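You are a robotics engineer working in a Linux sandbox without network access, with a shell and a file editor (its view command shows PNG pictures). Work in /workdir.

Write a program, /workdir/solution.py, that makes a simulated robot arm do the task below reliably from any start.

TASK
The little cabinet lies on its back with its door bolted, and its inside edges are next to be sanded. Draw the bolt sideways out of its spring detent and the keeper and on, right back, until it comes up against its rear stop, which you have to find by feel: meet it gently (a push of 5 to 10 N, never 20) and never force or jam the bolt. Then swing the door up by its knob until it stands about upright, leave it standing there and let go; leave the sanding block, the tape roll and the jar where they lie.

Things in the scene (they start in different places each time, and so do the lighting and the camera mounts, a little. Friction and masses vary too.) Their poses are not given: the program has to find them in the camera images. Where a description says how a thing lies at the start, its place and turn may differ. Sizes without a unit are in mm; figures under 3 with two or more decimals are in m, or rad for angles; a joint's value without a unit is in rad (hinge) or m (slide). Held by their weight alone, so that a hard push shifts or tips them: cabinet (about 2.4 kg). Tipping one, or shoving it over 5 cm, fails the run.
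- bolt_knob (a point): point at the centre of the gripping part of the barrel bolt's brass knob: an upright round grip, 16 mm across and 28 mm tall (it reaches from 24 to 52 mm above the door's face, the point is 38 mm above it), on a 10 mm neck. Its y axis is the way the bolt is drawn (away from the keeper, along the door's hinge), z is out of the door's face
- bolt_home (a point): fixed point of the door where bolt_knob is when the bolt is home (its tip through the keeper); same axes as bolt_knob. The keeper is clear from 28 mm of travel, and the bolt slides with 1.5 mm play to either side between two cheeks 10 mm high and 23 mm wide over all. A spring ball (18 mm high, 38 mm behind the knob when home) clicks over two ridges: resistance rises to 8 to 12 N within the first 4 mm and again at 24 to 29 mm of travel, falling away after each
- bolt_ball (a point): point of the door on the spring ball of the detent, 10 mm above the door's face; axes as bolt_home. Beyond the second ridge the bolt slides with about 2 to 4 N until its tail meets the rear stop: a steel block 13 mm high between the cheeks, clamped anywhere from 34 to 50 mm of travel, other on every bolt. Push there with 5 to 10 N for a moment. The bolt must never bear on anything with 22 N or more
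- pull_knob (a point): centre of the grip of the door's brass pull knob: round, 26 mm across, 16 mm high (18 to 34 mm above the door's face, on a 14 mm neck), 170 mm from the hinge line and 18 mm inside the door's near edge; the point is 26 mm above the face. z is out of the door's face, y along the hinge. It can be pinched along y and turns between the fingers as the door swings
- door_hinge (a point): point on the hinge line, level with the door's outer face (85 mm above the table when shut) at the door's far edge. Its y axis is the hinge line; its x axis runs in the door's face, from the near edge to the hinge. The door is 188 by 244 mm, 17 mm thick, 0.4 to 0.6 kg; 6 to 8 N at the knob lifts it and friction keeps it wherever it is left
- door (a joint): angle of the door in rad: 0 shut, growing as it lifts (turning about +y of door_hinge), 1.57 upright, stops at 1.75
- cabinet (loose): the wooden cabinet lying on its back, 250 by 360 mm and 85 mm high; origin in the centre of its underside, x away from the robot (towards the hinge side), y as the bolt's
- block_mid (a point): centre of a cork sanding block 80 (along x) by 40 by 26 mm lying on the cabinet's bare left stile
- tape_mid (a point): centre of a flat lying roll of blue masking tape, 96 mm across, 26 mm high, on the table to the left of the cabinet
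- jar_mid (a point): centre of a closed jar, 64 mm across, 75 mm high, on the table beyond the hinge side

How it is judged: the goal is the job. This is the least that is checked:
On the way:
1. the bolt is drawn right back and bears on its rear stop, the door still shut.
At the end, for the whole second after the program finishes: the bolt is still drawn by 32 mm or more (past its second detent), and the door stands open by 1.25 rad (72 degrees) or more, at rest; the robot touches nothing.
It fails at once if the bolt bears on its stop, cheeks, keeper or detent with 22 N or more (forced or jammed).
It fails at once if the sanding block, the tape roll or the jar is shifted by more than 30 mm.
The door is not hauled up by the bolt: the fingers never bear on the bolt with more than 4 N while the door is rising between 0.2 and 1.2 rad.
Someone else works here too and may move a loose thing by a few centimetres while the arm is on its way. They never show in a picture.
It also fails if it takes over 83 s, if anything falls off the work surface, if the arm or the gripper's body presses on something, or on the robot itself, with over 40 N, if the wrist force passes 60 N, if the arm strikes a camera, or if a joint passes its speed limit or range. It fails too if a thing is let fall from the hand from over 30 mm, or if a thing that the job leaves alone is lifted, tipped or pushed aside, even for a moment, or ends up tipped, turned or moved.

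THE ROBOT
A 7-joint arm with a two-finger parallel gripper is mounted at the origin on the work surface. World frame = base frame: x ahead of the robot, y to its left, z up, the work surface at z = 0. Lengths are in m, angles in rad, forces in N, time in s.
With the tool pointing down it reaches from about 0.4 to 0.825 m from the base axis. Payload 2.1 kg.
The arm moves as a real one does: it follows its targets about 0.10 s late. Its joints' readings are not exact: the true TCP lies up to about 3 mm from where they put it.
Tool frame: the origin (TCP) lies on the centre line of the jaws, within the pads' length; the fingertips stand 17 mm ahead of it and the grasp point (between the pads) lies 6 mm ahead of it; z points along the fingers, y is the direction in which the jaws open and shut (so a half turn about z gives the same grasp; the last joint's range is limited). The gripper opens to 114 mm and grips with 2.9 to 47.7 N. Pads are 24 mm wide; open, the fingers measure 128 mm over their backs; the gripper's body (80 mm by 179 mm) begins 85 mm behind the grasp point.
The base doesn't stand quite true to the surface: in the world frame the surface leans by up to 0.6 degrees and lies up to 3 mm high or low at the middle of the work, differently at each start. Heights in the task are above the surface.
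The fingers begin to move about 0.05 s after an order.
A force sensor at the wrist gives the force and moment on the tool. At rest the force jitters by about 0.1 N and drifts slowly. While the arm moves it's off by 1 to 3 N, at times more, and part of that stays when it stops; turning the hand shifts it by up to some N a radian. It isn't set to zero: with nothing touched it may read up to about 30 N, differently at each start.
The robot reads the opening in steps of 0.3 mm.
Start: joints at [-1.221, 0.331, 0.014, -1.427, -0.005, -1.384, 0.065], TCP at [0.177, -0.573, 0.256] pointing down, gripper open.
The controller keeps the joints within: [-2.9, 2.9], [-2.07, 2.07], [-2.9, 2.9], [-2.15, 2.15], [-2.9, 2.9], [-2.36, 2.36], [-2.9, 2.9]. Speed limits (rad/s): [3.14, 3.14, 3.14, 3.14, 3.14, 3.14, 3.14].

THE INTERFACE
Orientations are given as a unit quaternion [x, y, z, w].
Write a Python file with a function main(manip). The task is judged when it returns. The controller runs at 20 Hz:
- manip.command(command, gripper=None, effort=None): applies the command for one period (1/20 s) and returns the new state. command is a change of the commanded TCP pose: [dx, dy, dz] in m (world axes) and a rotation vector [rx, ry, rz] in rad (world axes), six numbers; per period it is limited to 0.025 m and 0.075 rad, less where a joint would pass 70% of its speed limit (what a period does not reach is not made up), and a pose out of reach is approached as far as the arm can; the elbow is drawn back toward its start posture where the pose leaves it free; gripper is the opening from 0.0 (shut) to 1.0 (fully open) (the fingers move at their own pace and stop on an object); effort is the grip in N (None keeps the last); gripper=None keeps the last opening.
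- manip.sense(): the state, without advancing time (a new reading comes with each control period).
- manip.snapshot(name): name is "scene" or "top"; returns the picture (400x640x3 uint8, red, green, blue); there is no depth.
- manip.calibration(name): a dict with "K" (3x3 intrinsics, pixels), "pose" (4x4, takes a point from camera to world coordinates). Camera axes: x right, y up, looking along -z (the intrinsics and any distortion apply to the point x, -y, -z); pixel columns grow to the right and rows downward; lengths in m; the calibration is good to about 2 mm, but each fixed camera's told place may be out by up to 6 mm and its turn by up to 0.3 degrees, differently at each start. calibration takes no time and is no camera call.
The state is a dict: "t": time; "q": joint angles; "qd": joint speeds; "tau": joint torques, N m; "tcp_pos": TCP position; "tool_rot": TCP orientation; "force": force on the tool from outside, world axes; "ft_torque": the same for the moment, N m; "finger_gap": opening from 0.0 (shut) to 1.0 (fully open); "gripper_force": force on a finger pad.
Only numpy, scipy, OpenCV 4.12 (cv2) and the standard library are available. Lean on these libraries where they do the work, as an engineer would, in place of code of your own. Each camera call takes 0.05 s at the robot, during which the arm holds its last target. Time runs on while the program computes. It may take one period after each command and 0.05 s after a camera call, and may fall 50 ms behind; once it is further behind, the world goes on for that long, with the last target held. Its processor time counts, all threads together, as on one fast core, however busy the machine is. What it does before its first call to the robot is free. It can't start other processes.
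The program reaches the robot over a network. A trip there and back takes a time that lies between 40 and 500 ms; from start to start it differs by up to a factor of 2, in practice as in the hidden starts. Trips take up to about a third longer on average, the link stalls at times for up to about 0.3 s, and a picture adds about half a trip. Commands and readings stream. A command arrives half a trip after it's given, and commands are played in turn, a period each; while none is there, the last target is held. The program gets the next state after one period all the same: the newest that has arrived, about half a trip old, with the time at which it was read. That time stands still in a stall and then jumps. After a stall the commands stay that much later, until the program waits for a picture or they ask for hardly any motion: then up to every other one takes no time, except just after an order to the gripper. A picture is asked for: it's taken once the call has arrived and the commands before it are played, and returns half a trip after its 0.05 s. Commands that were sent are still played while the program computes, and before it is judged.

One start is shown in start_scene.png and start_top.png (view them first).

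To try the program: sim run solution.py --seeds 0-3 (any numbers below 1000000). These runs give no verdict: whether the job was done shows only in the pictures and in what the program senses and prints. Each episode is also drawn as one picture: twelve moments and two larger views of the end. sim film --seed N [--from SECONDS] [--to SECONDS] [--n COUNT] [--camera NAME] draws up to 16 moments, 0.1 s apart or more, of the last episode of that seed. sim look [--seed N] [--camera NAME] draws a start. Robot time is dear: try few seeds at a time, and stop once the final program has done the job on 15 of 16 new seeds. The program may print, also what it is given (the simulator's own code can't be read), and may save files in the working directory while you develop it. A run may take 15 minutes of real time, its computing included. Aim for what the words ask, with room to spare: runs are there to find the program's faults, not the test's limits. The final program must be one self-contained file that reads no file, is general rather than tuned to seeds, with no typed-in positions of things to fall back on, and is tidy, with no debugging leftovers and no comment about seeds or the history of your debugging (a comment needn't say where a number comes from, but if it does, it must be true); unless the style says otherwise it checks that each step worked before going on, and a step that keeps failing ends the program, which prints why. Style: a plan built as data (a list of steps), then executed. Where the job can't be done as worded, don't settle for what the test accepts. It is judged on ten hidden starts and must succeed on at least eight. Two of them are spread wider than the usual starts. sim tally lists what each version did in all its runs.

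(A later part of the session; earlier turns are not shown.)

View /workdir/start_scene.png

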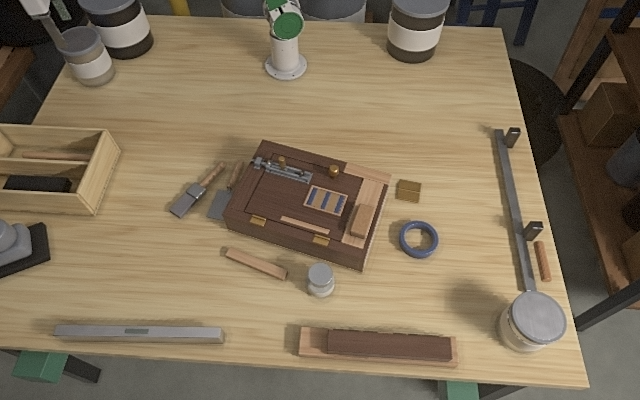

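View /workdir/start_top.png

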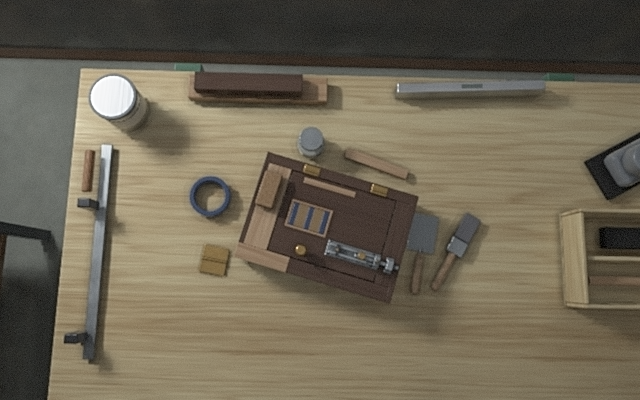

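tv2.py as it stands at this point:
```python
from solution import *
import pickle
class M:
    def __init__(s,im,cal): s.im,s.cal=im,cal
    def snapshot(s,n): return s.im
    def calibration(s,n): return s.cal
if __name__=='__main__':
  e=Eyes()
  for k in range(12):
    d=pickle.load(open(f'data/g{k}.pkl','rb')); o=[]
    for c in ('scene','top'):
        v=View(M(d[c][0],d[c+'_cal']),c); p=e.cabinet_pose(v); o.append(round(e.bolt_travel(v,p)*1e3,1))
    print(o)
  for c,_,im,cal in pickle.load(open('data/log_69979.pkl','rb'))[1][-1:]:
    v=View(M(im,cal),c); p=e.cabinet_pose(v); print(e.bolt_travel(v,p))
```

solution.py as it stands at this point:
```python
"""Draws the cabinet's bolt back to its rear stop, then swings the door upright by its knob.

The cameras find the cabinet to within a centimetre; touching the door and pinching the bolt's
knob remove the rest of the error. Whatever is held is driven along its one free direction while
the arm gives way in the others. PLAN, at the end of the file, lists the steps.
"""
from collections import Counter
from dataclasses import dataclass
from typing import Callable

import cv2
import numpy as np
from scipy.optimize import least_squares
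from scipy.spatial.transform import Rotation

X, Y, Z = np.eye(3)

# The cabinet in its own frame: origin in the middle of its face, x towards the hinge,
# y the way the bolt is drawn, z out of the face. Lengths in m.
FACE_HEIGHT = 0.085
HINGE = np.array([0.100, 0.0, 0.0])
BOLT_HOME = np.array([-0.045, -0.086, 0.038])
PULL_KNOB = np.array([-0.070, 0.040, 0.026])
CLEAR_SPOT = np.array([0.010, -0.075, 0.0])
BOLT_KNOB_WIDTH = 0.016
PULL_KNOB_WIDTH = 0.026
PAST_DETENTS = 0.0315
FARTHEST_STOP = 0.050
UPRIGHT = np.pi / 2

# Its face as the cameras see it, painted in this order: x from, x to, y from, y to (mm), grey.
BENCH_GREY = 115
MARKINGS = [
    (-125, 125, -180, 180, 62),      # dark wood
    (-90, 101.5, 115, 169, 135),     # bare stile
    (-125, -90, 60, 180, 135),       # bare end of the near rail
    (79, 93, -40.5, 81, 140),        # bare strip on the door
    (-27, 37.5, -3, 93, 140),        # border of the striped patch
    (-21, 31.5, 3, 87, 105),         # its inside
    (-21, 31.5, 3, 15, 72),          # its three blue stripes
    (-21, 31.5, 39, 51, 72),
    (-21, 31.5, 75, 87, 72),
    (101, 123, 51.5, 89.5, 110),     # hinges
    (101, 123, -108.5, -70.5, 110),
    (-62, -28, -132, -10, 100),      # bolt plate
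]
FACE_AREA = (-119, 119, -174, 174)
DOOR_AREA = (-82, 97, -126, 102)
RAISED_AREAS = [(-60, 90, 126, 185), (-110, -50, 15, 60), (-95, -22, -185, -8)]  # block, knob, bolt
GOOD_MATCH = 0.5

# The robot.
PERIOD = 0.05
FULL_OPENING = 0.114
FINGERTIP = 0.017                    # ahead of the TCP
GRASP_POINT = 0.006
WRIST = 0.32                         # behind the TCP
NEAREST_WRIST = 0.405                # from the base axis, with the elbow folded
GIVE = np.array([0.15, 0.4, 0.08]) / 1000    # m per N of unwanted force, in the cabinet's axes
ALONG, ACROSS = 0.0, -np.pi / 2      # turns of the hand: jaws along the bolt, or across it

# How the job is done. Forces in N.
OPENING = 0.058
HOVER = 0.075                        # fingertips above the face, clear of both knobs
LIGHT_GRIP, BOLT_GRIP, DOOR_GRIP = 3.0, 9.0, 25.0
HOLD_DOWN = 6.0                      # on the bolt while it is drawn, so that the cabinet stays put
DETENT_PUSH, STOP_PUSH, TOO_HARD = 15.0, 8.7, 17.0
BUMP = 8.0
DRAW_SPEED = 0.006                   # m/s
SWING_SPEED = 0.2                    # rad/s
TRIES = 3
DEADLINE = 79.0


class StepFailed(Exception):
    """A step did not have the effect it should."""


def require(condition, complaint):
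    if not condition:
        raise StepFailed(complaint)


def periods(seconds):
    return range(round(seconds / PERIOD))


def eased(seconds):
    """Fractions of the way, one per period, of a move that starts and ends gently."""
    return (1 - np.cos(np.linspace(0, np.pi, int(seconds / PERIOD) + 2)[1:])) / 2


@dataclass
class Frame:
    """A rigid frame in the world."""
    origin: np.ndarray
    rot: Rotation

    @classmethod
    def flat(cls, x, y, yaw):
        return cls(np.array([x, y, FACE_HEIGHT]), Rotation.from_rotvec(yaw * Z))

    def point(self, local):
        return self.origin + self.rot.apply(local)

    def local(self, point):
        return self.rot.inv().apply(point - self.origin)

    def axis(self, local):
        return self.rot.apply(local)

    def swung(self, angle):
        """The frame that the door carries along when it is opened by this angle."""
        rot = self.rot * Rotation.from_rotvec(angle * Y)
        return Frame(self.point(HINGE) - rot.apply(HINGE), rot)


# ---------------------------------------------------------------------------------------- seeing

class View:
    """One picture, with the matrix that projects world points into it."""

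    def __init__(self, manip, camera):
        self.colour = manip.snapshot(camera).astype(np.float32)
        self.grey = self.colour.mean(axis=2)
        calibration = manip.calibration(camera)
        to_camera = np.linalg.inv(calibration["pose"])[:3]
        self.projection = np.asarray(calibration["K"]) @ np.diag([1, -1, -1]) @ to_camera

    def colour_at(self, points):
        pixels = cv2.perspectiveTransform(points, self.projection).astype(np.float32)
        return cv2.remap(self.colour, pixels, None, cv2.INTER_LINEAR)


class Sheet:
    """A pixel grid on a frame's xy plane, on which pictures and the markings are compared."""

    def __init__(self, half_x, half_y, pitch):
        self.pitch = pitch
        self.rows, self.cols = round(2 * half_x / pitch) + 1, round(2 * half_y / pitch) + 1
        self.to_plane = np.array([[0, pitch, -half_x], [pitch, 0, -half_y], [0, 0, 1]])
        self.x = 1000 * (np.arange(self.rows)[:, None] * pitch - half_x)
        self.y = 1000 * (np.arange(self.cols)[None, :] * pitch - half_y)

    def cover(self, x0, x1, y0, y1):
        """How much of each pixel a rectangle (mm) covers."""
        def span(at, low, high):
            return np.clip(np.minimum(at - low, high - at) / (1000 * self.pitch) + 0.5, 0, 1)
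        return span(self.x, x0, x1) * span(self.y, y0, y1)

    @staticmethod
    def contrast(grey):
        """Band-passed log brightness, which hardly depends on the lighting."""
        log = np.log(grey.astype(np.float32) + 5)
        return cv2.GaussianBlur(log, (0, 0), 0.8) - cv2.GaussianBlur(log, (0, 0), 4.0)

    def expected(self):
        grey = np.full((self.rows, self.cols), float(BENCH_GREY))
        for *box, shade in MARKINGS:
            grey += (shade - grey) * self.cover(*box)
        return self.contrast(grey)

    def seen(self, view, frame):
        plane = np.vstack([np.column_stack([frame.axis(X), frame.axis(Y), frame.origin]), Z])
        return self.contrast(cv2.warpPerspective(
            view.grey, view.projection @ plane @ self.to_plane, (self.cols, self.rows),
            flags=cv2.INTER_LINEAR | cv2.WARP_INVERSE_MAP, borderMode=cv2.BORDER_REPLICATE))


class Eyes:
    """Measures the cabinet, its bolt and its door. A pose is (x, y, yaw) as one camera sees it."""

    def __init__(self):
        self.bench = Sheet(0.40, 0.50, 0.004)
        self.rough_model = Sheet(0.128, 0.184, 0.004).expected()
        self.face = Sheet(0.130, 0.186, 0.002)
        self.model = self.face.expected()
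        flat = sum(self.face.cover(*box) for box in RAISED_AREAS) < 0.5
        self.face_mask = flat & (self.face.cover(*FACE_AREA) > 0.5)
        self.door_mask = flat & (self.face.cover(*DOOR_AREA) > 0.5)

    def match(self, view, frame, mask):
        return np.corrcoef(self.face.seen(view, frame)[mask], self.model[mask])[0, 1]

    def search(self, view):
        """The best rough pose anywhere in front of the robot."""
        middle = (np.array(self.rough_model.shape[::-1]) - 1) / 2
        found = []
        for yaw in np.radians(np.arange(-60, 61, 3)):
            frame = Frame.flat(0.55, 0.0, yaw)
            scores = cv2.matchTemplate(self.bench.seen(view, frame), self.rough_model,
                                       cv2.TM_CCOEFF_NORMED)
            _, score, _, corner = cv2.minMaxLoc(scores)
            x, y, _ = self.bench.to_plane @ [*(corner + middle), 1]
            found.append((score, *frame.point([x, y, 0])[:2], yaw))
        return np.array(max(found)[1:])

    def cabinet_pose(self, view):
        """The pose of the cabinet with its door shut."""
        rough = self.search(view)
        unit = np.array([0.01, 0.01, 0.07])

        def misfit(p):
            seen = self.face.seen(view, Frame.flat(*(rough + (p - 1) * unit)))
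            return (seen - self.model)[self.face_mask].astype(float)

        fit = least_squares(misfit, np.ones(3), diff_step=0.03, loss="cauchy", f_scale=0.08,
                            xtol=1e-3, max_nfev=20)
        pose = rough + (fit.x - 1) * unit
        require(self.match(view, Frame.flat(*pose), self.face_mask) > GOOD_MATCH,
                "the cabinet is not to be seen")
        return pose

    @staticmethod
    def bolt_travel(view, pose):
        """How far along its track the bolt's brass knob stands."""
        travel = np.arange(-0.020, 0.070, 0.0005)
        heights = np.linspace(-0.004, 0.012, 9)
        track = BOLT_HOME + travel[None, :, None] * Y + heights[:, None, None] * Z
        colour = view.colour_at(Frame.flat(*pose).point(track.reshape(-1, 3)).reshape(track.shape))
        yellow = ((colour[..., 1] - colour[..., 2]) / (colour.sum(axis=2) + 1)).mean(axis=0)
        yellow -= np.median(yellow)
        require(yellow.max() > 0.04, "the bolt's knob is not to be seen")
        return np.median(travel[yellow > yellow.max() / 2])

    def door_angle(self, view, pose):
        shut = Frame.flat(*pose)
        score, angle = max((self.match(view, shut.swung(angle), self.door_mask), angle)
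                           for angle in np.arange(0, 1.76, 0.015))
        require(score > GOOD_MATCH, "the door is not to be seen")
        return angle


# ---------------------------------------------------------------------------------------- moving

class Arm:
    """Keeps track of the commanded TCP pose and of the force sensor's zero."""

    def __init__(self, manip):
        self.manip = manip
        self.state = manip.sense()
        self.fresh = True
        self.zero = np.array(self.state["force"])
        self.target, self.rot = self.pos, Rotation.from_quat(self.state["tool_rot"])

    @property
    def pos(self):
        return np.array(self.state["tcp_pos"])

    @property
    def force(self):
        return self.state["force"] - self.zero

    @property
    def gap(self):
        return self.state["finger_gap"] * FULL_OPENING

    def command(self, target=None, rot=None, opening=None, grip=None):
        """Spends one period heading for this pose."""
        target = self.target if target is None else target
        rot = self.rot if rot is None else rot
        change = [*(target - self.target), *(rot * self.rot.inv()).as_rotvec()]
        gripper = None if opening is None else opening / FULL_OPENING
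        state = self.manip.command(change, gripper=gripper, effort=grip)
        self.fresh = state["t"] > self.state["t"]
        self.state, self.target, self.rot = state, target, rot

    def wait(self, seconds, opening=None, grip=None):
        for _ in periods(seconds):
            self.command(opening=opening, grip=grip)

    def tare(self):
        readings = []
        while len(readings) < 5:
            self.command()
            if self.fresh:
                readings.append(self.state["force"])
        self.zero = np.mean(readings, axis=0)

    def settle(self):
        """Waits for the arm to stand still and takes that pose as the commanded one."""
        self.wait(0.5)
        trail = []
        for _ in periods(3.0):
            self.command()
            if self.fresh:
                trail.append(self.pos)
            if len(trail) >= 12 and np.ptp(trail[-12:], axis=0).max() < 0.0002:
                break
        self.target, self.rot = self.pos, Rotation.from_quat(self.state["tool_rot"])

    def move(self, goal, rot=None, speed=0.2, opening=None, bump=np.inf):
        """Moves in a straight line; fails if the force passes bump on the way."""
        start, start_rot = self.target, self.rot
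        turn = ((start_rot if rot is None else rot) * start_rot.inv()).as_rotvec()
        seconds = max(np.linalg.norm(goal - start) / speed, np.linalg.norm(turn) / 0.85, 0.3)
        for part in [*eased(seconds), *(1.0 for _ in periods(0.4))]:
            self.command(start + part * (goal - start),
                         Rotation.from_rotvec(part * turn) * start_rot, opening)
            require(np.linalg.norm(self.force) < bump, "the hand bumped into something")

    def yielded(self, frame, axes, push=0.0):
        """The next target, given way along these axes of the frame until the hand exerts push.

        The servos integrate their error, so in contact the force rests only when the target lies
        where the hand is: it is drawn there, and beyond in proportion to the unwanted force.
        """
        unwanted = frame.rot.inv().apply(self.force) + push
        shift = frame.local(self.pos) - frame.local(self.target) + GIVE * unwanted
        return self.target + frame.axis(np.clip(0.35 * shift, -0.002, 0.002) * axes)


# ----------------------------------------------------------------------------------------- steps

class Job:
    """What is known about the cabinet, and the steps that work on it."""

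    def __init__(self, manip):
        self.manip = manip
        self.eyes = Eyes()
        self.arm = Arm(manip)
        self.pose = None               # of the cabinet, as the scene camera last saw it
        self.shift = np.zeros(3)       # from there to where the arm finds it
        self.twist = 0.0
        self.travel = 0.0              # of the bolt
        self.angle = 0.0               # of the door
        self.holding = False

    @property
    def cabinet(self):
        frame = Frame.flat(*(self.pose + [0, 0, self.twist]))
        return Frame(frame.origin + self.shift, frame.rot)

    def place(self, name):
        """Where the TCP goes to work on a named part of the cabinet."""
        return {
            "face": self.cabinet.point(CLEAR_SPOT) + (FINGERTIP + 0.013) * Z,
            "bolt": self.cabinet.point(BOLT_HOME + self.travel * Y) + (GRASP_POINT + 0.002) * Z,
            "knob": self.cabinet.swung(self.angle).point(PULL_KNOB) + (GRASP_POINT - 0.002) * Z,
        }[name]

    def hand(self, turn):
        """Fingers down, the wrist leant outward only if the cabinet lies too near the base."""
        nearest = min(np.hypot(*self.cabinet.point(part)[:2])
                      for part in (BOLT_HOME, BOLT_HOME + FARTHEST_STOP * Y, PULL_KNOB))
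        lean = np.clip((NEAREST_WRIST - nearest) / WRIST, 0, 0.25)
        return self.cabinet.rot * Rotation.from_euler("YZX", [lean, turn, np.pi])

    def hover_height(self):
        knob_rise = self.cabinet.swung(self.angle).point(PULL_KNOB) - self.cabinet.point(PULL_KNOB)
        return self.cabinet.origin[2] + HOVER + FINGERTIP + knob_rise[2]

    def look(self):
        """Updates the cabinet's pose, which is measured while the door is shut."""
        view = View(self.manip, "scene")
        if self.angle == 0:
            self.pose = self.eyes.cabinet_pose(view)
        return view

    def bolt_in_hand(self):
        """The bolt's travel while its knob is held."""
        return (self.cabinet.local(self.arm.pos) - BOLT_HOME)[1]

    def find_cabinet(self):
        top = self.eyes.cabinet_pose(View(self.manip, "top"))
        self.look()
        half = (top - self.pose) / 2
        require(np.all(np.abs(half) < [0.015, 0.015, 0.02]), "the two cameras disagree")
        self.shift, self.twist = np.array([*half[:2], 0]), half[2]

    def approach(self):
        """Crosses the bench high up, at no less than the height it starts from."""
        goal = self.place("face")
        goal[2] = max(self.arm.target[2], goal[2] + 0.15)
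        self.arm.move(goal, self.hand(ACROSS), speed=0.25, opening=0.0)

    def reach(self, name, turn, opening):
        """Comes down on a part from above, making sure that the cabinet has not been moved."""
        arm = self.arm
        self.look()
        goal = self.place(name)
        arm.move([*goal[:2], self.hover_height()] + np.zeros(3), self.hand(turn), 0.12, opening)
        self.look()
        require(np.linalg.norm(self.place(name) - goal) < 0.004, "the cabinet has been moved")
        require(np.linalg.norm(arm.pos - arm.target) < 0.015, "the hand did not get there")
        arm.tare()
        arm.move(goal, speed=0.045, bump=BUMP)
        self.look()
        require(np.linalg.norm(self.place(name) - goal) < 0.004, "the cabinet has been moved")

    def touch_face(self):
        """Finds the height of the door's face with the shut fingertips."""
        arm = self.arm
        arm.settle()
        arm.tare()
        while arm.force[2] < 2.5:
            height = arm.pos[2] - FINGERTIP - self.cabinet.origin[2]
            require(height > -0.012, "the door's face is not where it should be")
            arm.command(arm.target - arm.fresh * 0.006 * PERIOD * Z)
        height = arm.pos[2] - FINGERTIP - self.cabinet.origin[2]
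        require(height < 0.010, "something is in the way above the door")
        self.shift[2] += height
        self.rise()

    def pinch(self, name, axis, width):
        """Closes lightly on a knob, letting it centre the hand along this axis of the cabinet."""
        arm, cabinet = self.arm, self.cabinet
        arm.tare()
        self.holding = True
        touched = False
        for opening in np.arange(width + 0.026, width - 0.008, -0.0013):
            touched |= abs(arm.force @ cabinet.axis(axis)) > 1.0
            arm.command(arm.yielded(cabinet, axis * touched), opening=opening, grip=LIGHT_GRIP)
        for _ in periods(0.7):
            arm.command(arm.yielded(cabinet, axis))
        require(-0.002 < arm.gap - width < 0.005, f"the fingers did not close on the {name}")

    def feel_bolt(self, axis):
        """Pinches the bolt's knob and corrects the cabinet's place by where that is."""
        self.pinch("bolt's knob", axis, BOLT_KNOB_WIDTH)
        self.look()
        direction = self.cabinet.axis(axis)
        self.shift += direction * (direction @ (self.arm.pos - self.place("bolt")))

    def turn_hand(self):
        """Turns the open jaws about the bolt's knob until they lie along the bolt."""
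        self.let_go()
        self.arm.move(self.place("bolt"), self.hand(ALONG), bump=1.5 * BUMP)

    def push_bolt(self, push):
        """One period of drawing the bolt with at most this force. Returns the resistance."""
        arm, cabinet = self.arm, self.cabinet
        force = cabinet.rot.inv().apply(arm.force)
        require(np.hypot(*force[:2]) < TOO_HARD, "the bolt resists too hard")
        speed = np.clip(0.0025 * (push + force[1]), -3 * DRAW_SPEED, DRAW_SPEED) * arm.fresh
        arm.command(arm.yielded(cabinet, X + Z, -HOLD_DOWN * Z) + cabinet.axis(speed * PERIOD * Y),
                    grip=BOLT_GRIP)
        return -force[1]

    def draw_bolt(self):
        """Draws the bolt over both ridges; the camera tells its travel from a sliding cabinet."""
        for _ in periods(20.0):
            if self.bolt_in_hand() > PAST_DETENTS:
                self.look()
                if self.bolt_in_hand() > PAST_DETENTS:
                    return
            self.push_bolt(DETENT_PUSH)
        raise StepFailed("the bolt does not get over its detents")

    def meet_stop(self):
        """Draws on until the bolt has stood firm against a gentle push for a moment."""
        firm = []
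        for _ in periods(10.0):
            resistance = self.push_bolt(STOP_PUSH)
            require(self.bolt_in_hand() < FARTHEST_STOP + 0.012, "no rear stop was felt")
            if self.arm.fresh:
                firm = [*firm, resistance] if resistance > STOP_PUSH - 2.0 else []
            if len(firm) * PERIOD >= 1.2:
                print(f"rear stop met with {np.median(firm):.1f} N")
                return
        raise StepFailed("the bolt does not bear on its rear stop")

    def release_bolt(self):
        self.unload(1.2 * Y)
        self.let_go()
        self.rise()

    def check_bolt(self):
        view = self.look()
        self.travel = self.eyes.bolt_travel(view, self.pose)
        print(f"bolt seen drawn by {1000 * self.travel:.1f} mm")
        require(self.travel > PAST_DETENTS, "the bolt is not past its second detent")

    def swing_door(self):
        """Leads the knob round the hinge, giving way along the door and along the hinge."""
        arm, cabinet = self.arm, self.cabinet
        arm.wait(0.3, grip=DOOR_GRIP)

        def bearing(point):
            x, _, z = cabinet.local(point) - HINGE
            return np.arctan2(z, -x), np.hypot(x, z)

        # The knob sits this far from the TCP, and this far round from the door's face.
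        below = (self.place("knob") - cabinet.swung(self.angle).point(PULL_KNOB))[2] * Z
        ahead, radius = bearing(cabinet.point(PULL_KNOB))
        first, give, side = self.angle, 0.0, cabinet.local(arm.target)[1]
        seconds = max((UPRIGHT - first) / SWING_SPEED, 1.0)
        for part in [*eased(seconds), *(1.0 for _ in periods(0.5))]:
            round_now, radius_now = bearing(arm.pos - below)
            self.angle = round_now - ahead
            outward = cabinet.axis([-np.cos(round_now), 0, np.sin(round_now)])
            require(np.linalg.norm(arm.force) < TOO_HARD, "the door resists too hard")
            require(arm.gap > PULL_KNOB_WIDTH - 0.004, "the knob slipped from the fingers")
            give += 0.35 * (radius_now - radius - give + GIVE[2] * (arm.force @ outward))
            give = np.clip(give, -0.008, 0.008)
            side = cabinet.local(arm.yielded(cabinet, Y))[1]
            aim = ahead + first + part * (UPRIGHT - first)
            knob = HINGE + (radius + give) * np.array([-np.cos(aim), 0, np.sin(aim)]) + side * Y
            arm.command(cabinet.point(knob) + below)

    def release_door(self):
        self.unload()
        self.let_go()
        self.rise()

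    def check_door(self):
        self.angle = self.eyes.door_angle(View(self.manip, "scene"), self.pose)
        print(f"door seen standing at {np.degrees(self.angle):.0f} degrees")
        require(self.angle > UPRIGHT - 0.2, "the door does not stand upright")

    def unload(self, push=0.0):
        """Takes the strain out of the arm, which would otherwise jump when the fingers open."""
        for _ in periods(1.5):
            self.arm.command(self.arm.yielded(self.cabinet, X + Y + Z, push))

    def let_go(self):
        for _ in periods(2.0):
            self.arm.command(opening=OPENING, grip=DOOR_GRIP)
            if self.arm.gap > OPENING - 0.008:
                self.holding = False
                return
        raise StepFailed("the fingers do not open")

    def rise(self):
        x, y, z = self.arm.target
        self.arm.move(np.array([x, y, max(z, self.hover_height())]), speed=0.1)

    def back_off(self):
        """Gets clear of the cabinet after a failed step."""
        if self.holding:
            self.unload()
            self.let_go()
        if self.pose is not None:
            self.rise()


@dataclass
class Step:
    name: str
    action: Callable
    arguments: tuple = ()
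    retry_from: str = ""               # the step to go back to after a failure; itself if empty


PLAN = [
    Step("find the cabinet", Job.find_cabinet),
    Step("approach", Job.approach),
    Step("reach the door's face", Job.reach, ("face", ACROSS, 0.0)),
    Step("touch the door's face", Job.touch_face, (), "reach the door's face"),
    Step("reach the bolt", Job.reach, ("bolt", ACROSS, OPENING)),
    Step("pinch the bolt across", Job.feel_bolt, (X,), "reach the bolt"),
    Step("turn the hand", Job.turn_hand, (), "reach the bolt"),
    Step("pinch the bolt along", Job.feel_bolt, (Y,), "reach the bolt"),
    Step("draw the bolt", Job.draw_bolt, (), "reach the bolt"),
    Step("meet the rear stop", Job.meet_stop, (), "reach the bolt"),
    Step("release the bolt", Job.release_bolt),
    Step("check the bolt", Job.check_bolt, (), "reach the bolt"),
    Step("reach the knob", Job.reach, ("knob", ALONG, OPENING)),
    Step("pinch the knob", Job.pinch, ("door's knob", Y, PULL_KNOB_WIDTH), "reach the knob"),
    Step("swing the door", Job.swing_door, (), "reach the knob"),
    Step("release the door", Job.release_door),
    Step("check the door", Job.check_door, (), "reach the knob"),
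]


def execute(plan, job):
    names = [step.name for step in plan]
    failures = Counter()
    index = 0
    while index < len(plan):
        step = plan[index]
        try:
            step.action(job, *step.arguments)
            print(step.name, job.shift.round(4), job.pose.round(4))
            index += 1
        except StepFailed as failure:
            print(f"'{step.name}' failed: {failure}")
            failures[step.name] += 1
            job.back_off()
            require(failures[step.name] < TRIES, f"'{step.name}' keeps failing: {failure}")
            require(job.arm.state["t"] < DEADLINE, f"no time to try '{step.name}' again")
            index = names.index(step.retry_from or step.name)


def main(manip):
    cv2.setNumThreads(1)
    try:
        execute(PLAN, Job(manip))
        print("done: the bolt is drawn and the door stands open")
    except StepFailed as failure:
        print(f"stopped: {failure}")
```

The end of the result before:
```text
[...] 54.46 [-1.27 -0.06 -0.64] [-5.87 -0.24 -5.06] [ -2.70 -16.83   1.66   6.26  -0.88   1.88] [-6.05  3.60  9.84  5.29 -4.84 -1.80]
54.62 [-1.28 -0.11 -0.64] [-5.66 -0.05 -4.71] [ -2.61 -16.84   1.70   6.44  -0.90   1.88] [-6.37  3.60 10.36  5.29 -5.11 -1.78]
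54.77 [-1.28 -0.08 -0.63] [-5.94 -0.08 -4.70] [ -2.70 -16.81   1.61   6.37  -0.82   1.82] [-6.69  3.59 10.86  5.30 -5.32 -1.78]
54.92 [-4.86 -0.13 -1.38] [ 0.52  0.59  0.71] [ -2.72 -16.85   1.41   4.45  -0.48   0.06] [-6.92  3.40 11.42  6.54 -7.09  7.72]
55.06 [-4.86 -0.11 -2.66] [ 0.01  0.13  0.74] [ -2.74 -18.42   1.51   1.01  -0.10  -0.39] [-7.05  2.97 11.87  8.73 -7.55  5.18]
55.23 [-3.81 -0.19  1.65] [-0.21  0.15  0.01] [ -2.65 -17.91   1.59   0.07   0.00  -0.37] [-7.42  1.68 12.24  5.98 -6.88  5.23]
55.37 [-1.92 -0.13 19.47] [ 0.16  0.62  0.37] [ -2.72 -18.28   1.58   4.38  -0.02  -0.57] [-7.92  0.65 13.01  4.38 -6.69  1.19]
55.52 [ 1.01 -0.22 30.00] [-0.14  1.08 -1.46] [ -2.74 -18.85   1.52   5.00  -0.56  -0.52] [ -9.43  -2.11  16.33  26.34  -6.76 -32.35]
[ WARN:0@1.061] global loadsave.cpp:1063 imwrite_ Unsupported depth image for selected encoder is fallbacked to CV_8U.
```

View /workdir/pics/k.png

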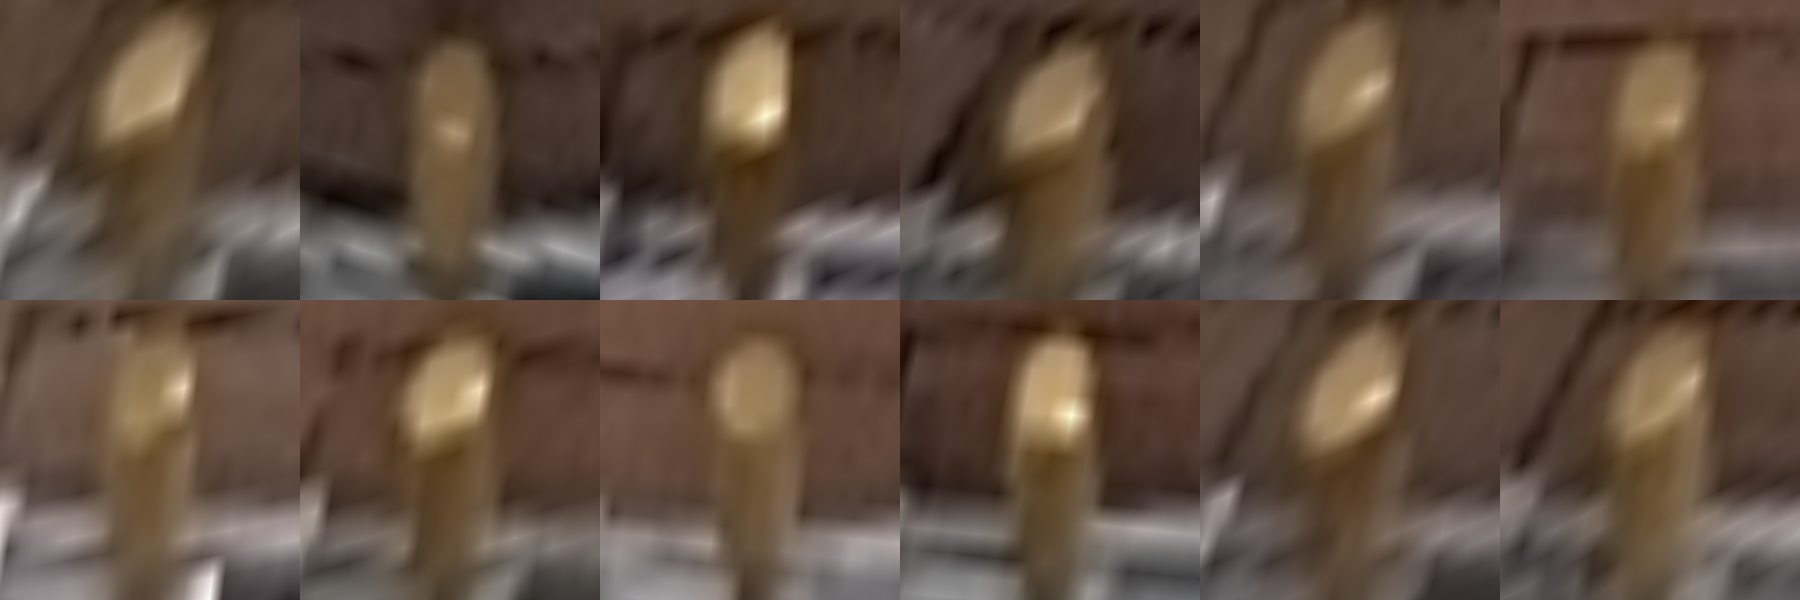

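```bash
cd /workdir; cat > ed1.py <<'E'
s=open('solution.py').read()
def rep(a,b):
    global s
    assert s.count(a)==1,a
    s=s.replace(a,b)
rep("[-0.045, -0.086, 0.038]","[-0.045, -0.088, 0.038]")
a=s.index("        travel = np.arange(-0.020"); b=s.index("    def door_angle")
s=s[:a]+'''        travel = np.arange(-0.020, 0.070, 0.0005)
        across = np.linspace(-0.005, 0.005, 7)
        tops = BOLT_HOME + 0.014 * Z + travel[None, :, None] * Y + across[:, None, None] * X
        colour = view.colour_at(Frame.flat(*pose).point(tops.reshape(-1, 3)).reshape(tops.shape))
        yellow = (colour[..., 1] - colour[..., 2]).mean(axis=0)
        yellow -= np.median(yellow)
        require(yellow.max() > 10, "the bolt's knob is not to be seen")
        return np.median(travel[yellow > yellow.max() / 2])

'''+s[b:]
rep("def yielded(self, frame, axes, push=0.0):","def yielded(self, frame, axes, push=0.0, give=GIVE):")
rep("+ GIVE * unwanted","+ give * unwanted")
rep("ALONG, ACROSS =","SLACK = np.array([0.4, 0.4, 0.3]) / 1000     # the same, for shedding strain\nALONG, ACROSS =")
rep("X + Y + Z, push))","X + Y + Z, push, SLACK))")
rep("self.arm.command(opening=OPENING, grip=DOOR_GRIP)","self.arm.command(opening=OPENING)")
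rep("give += 0.35 * (radius_now - radius - give + GIVE[2] * (arm.force @ outward))","give += 0.2 * (radius_now - radius - give + SLACK[2] * (arm.force @ outward))")
rep("if self.angle == 0:","if self.angle < 0.03:")
rep("        self.holding = False\n\n    @property","        self.stop_met = False\n        self.holding = False\n\n    @property")
rep('''        self.arm.move(self.place("bolt"), self.hand(ALONG), bump=1.5 * BUMP)''',
'''        # Off centre, so that the first finger to touch presses the bolt home and not out.
        goal = self.place("bolt") - self.cabinet.axis(0.003 * Y)
        self.arm.move(goal, self.hand(ALONG), bump=1.5 * BUMP)''')
rep("width - 0.008, -0.0013)","width - 0.006, -0.001)")
rep("            self.push_bolt(DETENT_PUSH)\n","            require(self.push_bolt(DETENT_PUSH) < DETENT_PUSH - 0.5, \"the bolt is stuck\")\n")
rep('''                print(f"rear stop met with {np.median(firm):.1f} N")
''','''                print(f"rear stop met with {np.median(firm):.1f} N")
                self.stop_met = True
''')
rep('''        require(self.travel > PAST_DETENTS, "the bolt is not past its second detent")
''','''        self.stop_met &= self.travel > PAST_DETENTS
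        require(self.stop_met, "the bolt has not been back to its rear stop")
''')
rep('Job.draw_bolt, (), "reach the bolt"','Job.draw_bolt, (), "check the bolt"')
rep('Job.meet_stop, (), "reach the bolt"','Job.meet_stop, (), "check the bolt"')
rep('Job.swing_door, (), "reach the knob"','Job.swing_door, (), "check the door"')
rep("# the step to go back to after a failure; itself if empty","# where to carry on after a failure; this step if empty")
rep("[*goal[:2], self.hover_height()] + np.zeros(3)","np.array([*goal[:2], self.hover_height()])")
open('solution.py','w').write(s)
E
python3 ed1.py; cat >> tv2.py <<'E'
  pics=pickle.load(open('data/log_69979.pkl','rb'))[1]
  p=e.cabinet_pose(View(M(*pics[-2][2:]),'scene')); v=View(M(*pics[-1][2:]),'scene')
  for d in ([0,0,0],[.003,0,0],[.006,0,0],[.012,0,0],[0,.003,0],[0,.006,0],[0,0,.03]):
    print(d,max((round(e.match(v,Frame.flat(*(p+d)).swung(a),e.door_mask),2),a) for a in np.arange(0,1.76,.015)))
E
sed -i 's/\[1\]\[-1:\]/[1][-5:-4]/' tv2.py; python3 tv2.py && cat solution.py logwrap.py > dev.py && sim run dev.py --seeds 0,7,8 || sim run dev.py --seeds 7-9
```

```text
[np.float64(0.8), np.float64(0.8)]
[np.float64(1.0), np.float64(2.0)]
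[np.float64(1.0), np.float64(1.5)]
[np.float64(3.8), np.float64(1.8)]
[np.float64(0.0), np.float64(1.8)]
[np.float64(2.0), np.float64(2.3)]
[np.float64(1.0), np.float64(0.3)]
[np.float64(1.0), np.float64(0.8)]
[np.float64(0.8), np.float64(1.3)]
[np.float64(1.3), np.float64(2.0)]
[np.float64(1.8), np.float64(1.5)]
[np.float64(3.0), np.float64(1.5)]
0.045750000000000055
[0, 0, 0] (np.float64(0.6), np.float64(1.575))
[0.003, 0, 0] (np.float64(0.36), np.float64(1.545))
[0.006, 0, 0] (np.float64(0.29), np.float64(1.515))
[0.012, 0, 0] (np.float64(0.24), np.float64(1.4549999999999998))
[0, 0.003, 0] (np.float64(0.51), np.float64(1.575))
[0, 0.006, 0] (np.float64(0.33), np.float64(1.575))
[0, 0, 0.03] (np.float64(0.45), np.float64(1.5899999999999999))
seed 0: ran (44.73 s, 1.25 s of it while the program computed)
  peaks (forces smoothed over 0.04 s; joint_speed as a share of its limit): {'wrist_N': 5.81, 'joint_speed': 0.43}
  printed:
    [0.4] find the cabinet [0.0074 0.0008 0.    ] [ 0.4991 -0.0245 -0.2863]
    [3.1] approach [0.0074 0.0008 0.    ] [ 0.4991 -0.0245 -0.2863]
    [7.0] reach the door's face [0.0074 0.0008 0.    ] [ 0.4992 -0.0244 -0.2864]
    [12.4] touch the door's face [0.0074 0.0008 0.0021] [ 0.4992 -0.0244 -0.2864]
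    [15.7] reach the bolt [0.0074 0.0008 0.0021] [ 0.4991 -0.0244 -0.2864]
    [18.4] pinch the bolt across [0.0097 0.0001 0.0021] [ 0.4991 -0.0244 -0.2866]
    [20.8] 'turn the hand' failed: the hand bumped into something
    [26.4] reach the bolt [0.0097 0.0001 0.0021] [ 0.4991 -0.0245 -0.2864]
    [29.4] pinch the bolt across [0.0098 0.0001 0.0021] [ 0.4991 -0.0244 -0.2866]
    [31.7] 'turn the hand' failed: the hand bumped into something
    [37.5] reach the bolt [0.0098 0.0001 0.0021] [ 0.4991 -0.0245 -0.2857]
    [40.3] pinch the bolt across [0.0099 0.0001 0.0021] [ 0.4991 -0.0244 -0.2868]
    [42.5] 'turn the hand' failed: the hand bumped into something
    [43.4] stopped: 'turn the hand' keeps failing: the hand bumped into something
    data/log_11613.pkl
seed 7: ran (56.06 s, 1.04 s of it while the program computed)
  peaks (forces smoothed over 0.04 s; joint_speed as a share of its limit): {'wrist_N': 11.06, 'joint_speed': 0.42}
  printed:
    [0.4] find the cabinet [ 0.0049 -0.0028  0.    ] [ 0.4707  0.0519 -0.1627]
    [3.3] approach [ 0.0049 -0.0028  0.    ] [ 0.4707  0.0519 -0.1627]
    [7.3] reach the door's face [ 0.0049 -0.0028  0.    ] [ 0.4705  0.0521 -0.1644]
    [13.4] touch the door's face [ 0.0049 -0.0028  0.    ] [ 0.4705  0.0521 -0.1644]
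    [16.7] reach the bolt [ 0.0049 -0.0028  0.    ] [ 0.4706  0.052  -0.1638]
    [19.5] pinch the bolt across [ 0.0079 -0.0033  0.    ] [ 0.4707  0.0519 -0.1635]
    [22.1] turn the hand [ 0.0079 -0.0033  0.    ] [ 0.4707  0.0519 -0.1635]
    [25.0] pinch the bolt along [ 0.0078 -0.0041  0.    ] [ 0.4707  0.052  -0.1639]
    [30.9] draw the bolt [ 0.0078 -0.0041  0.    ] [ 0.4708  0.0519 -0.1632]
    [33.1] rear stop met with 8.3 N
    [33.1] meet the rear stop [ 0.0078 -0.0041  0.    ] [ 0.4708  0.0519 -0.1632]
    [36.0] release the bolt [ 0.0078 -0.0041  0.    ] [ 0.4708  0.0519 -0.1632]
    [36.2] bolt seen drawn by 35.0 mm
    [36.2] check the bolt [ 0.0078 -0.0041  0.    ] [ 0.4706  0.052  -0.163 ]
    [40.2] reach the knob [ 0.0078 -0.0041  0.    ] [ 0.4708  0.052  -0.1628]
    [42.7] pinch the knob [ 0.0078 -0.0041  0.    ] [ 0.4708  0.052  -0.1628]
    [51.4] swing the door [ 0.0078 -0.0041  0.    ] [ 0.4708  0.052  -0.1628]
    [54.5] release the door [ 0.0078 -0.0041  0.    ] [ 0.4708  0.052  -0.1628]
    [54.7] door seen standing at 92 degrees
    [54.7] check the door [ 0.0078 -0.0041  0.    ] [ 0.4708  0.052  -0.1628]
    [54.7] done: the bolt is drawn and the door stands open
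    data/log_14116.pkl
seed 8: ran (56.63 s, 1.04 s of it while the program computed)
  peaks (forces smoothed over 0.04 s; joint_speed as a share of its limit): {'wrist_N': 10.82, 'joint_speed': 0.42}
  printed:
    [0.5] find the cabinet [-0.0031 -0.0009  0.    ] [0.5098 0.0849 0.1727]
    [3.6] approach [-0.0031 -0.0009  0.    ] [0.5098 0.0849 0.1727]
    [7.8] reach the door's face [-0.0031 -0.0009  0.    ] [0.5097 0.0849 0.1721]
    [13.1] touch the door's face [-0.0031 -0.0009  0.0009] [0.5097 0.0849 0.1721]
    [16.4] reach the bolt [-0.0031 -0.0009  0.0009] [0.5097 0.0849 0.1722]
    [19.3] pinch the bolt across [-0.0029 -0.0009  0.0009] [0.5098 0.0849 0.1728]
    [22.0] turn the hand [-0.0029 -0.0009  0.0009] [0.5098 0.0849 0.1728]
    [25.0] pinch the bolt along [-0.0036  0.0037  0.0009] [0.5098 0.0849 0.1729]
    [30.9] draw the bolt [-0.0036  0.0037  0.0009] [0.5098 0.0849 0.1727]
    [33.4] rear stop met with 8.4 N
    [33.4] meet the rear stop [-0.0036  0.0037  0.0009] [0.5098 0.0849 0.1727]
    [36.3] release the bolt [-0.0036  0.0037  0.0009] [0.5098 0.0849 0.1727]
    [36.6] bolt seen drawn by 37.0 mm
    [36.6] check the bolt [-0.0036  0.0037  0.0009] [0.5098 0.0849 0.1723]
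    [40.8] reach the knob [-0.0036  0.0037  0.0009] [0.5097 0.0849 0.1726]
    [43.3] pinch the knob [-0.0036  0.0037  0.0009] [0.5097 0.0849 0.1726]
    [52.0] swing the door [-0.0036  0.0037  0.0009] [0.5097 0.0849 0.1726]
    [55.0] release the door [-0.0036  0.0037  0.0009] [0.5097 0.0849 0.1726]
    [55.3] door seen standing at 91 degrees
    [55.3] check the door [-0.0036  0.0037  0.0009] [0.5097 0.0849 0.1726]
    [55.3] done: the bolt is drawn and the door stands open
    data/log_24230.pkl
seed 0 drawn, picture: /workdir/pics/film_17_0.png
seed 7 drawn, picture: /workdir/pics/film_17_7.png
seed 8 drawn, picture: /workdir/pics/film_17_8.png
3 run
```

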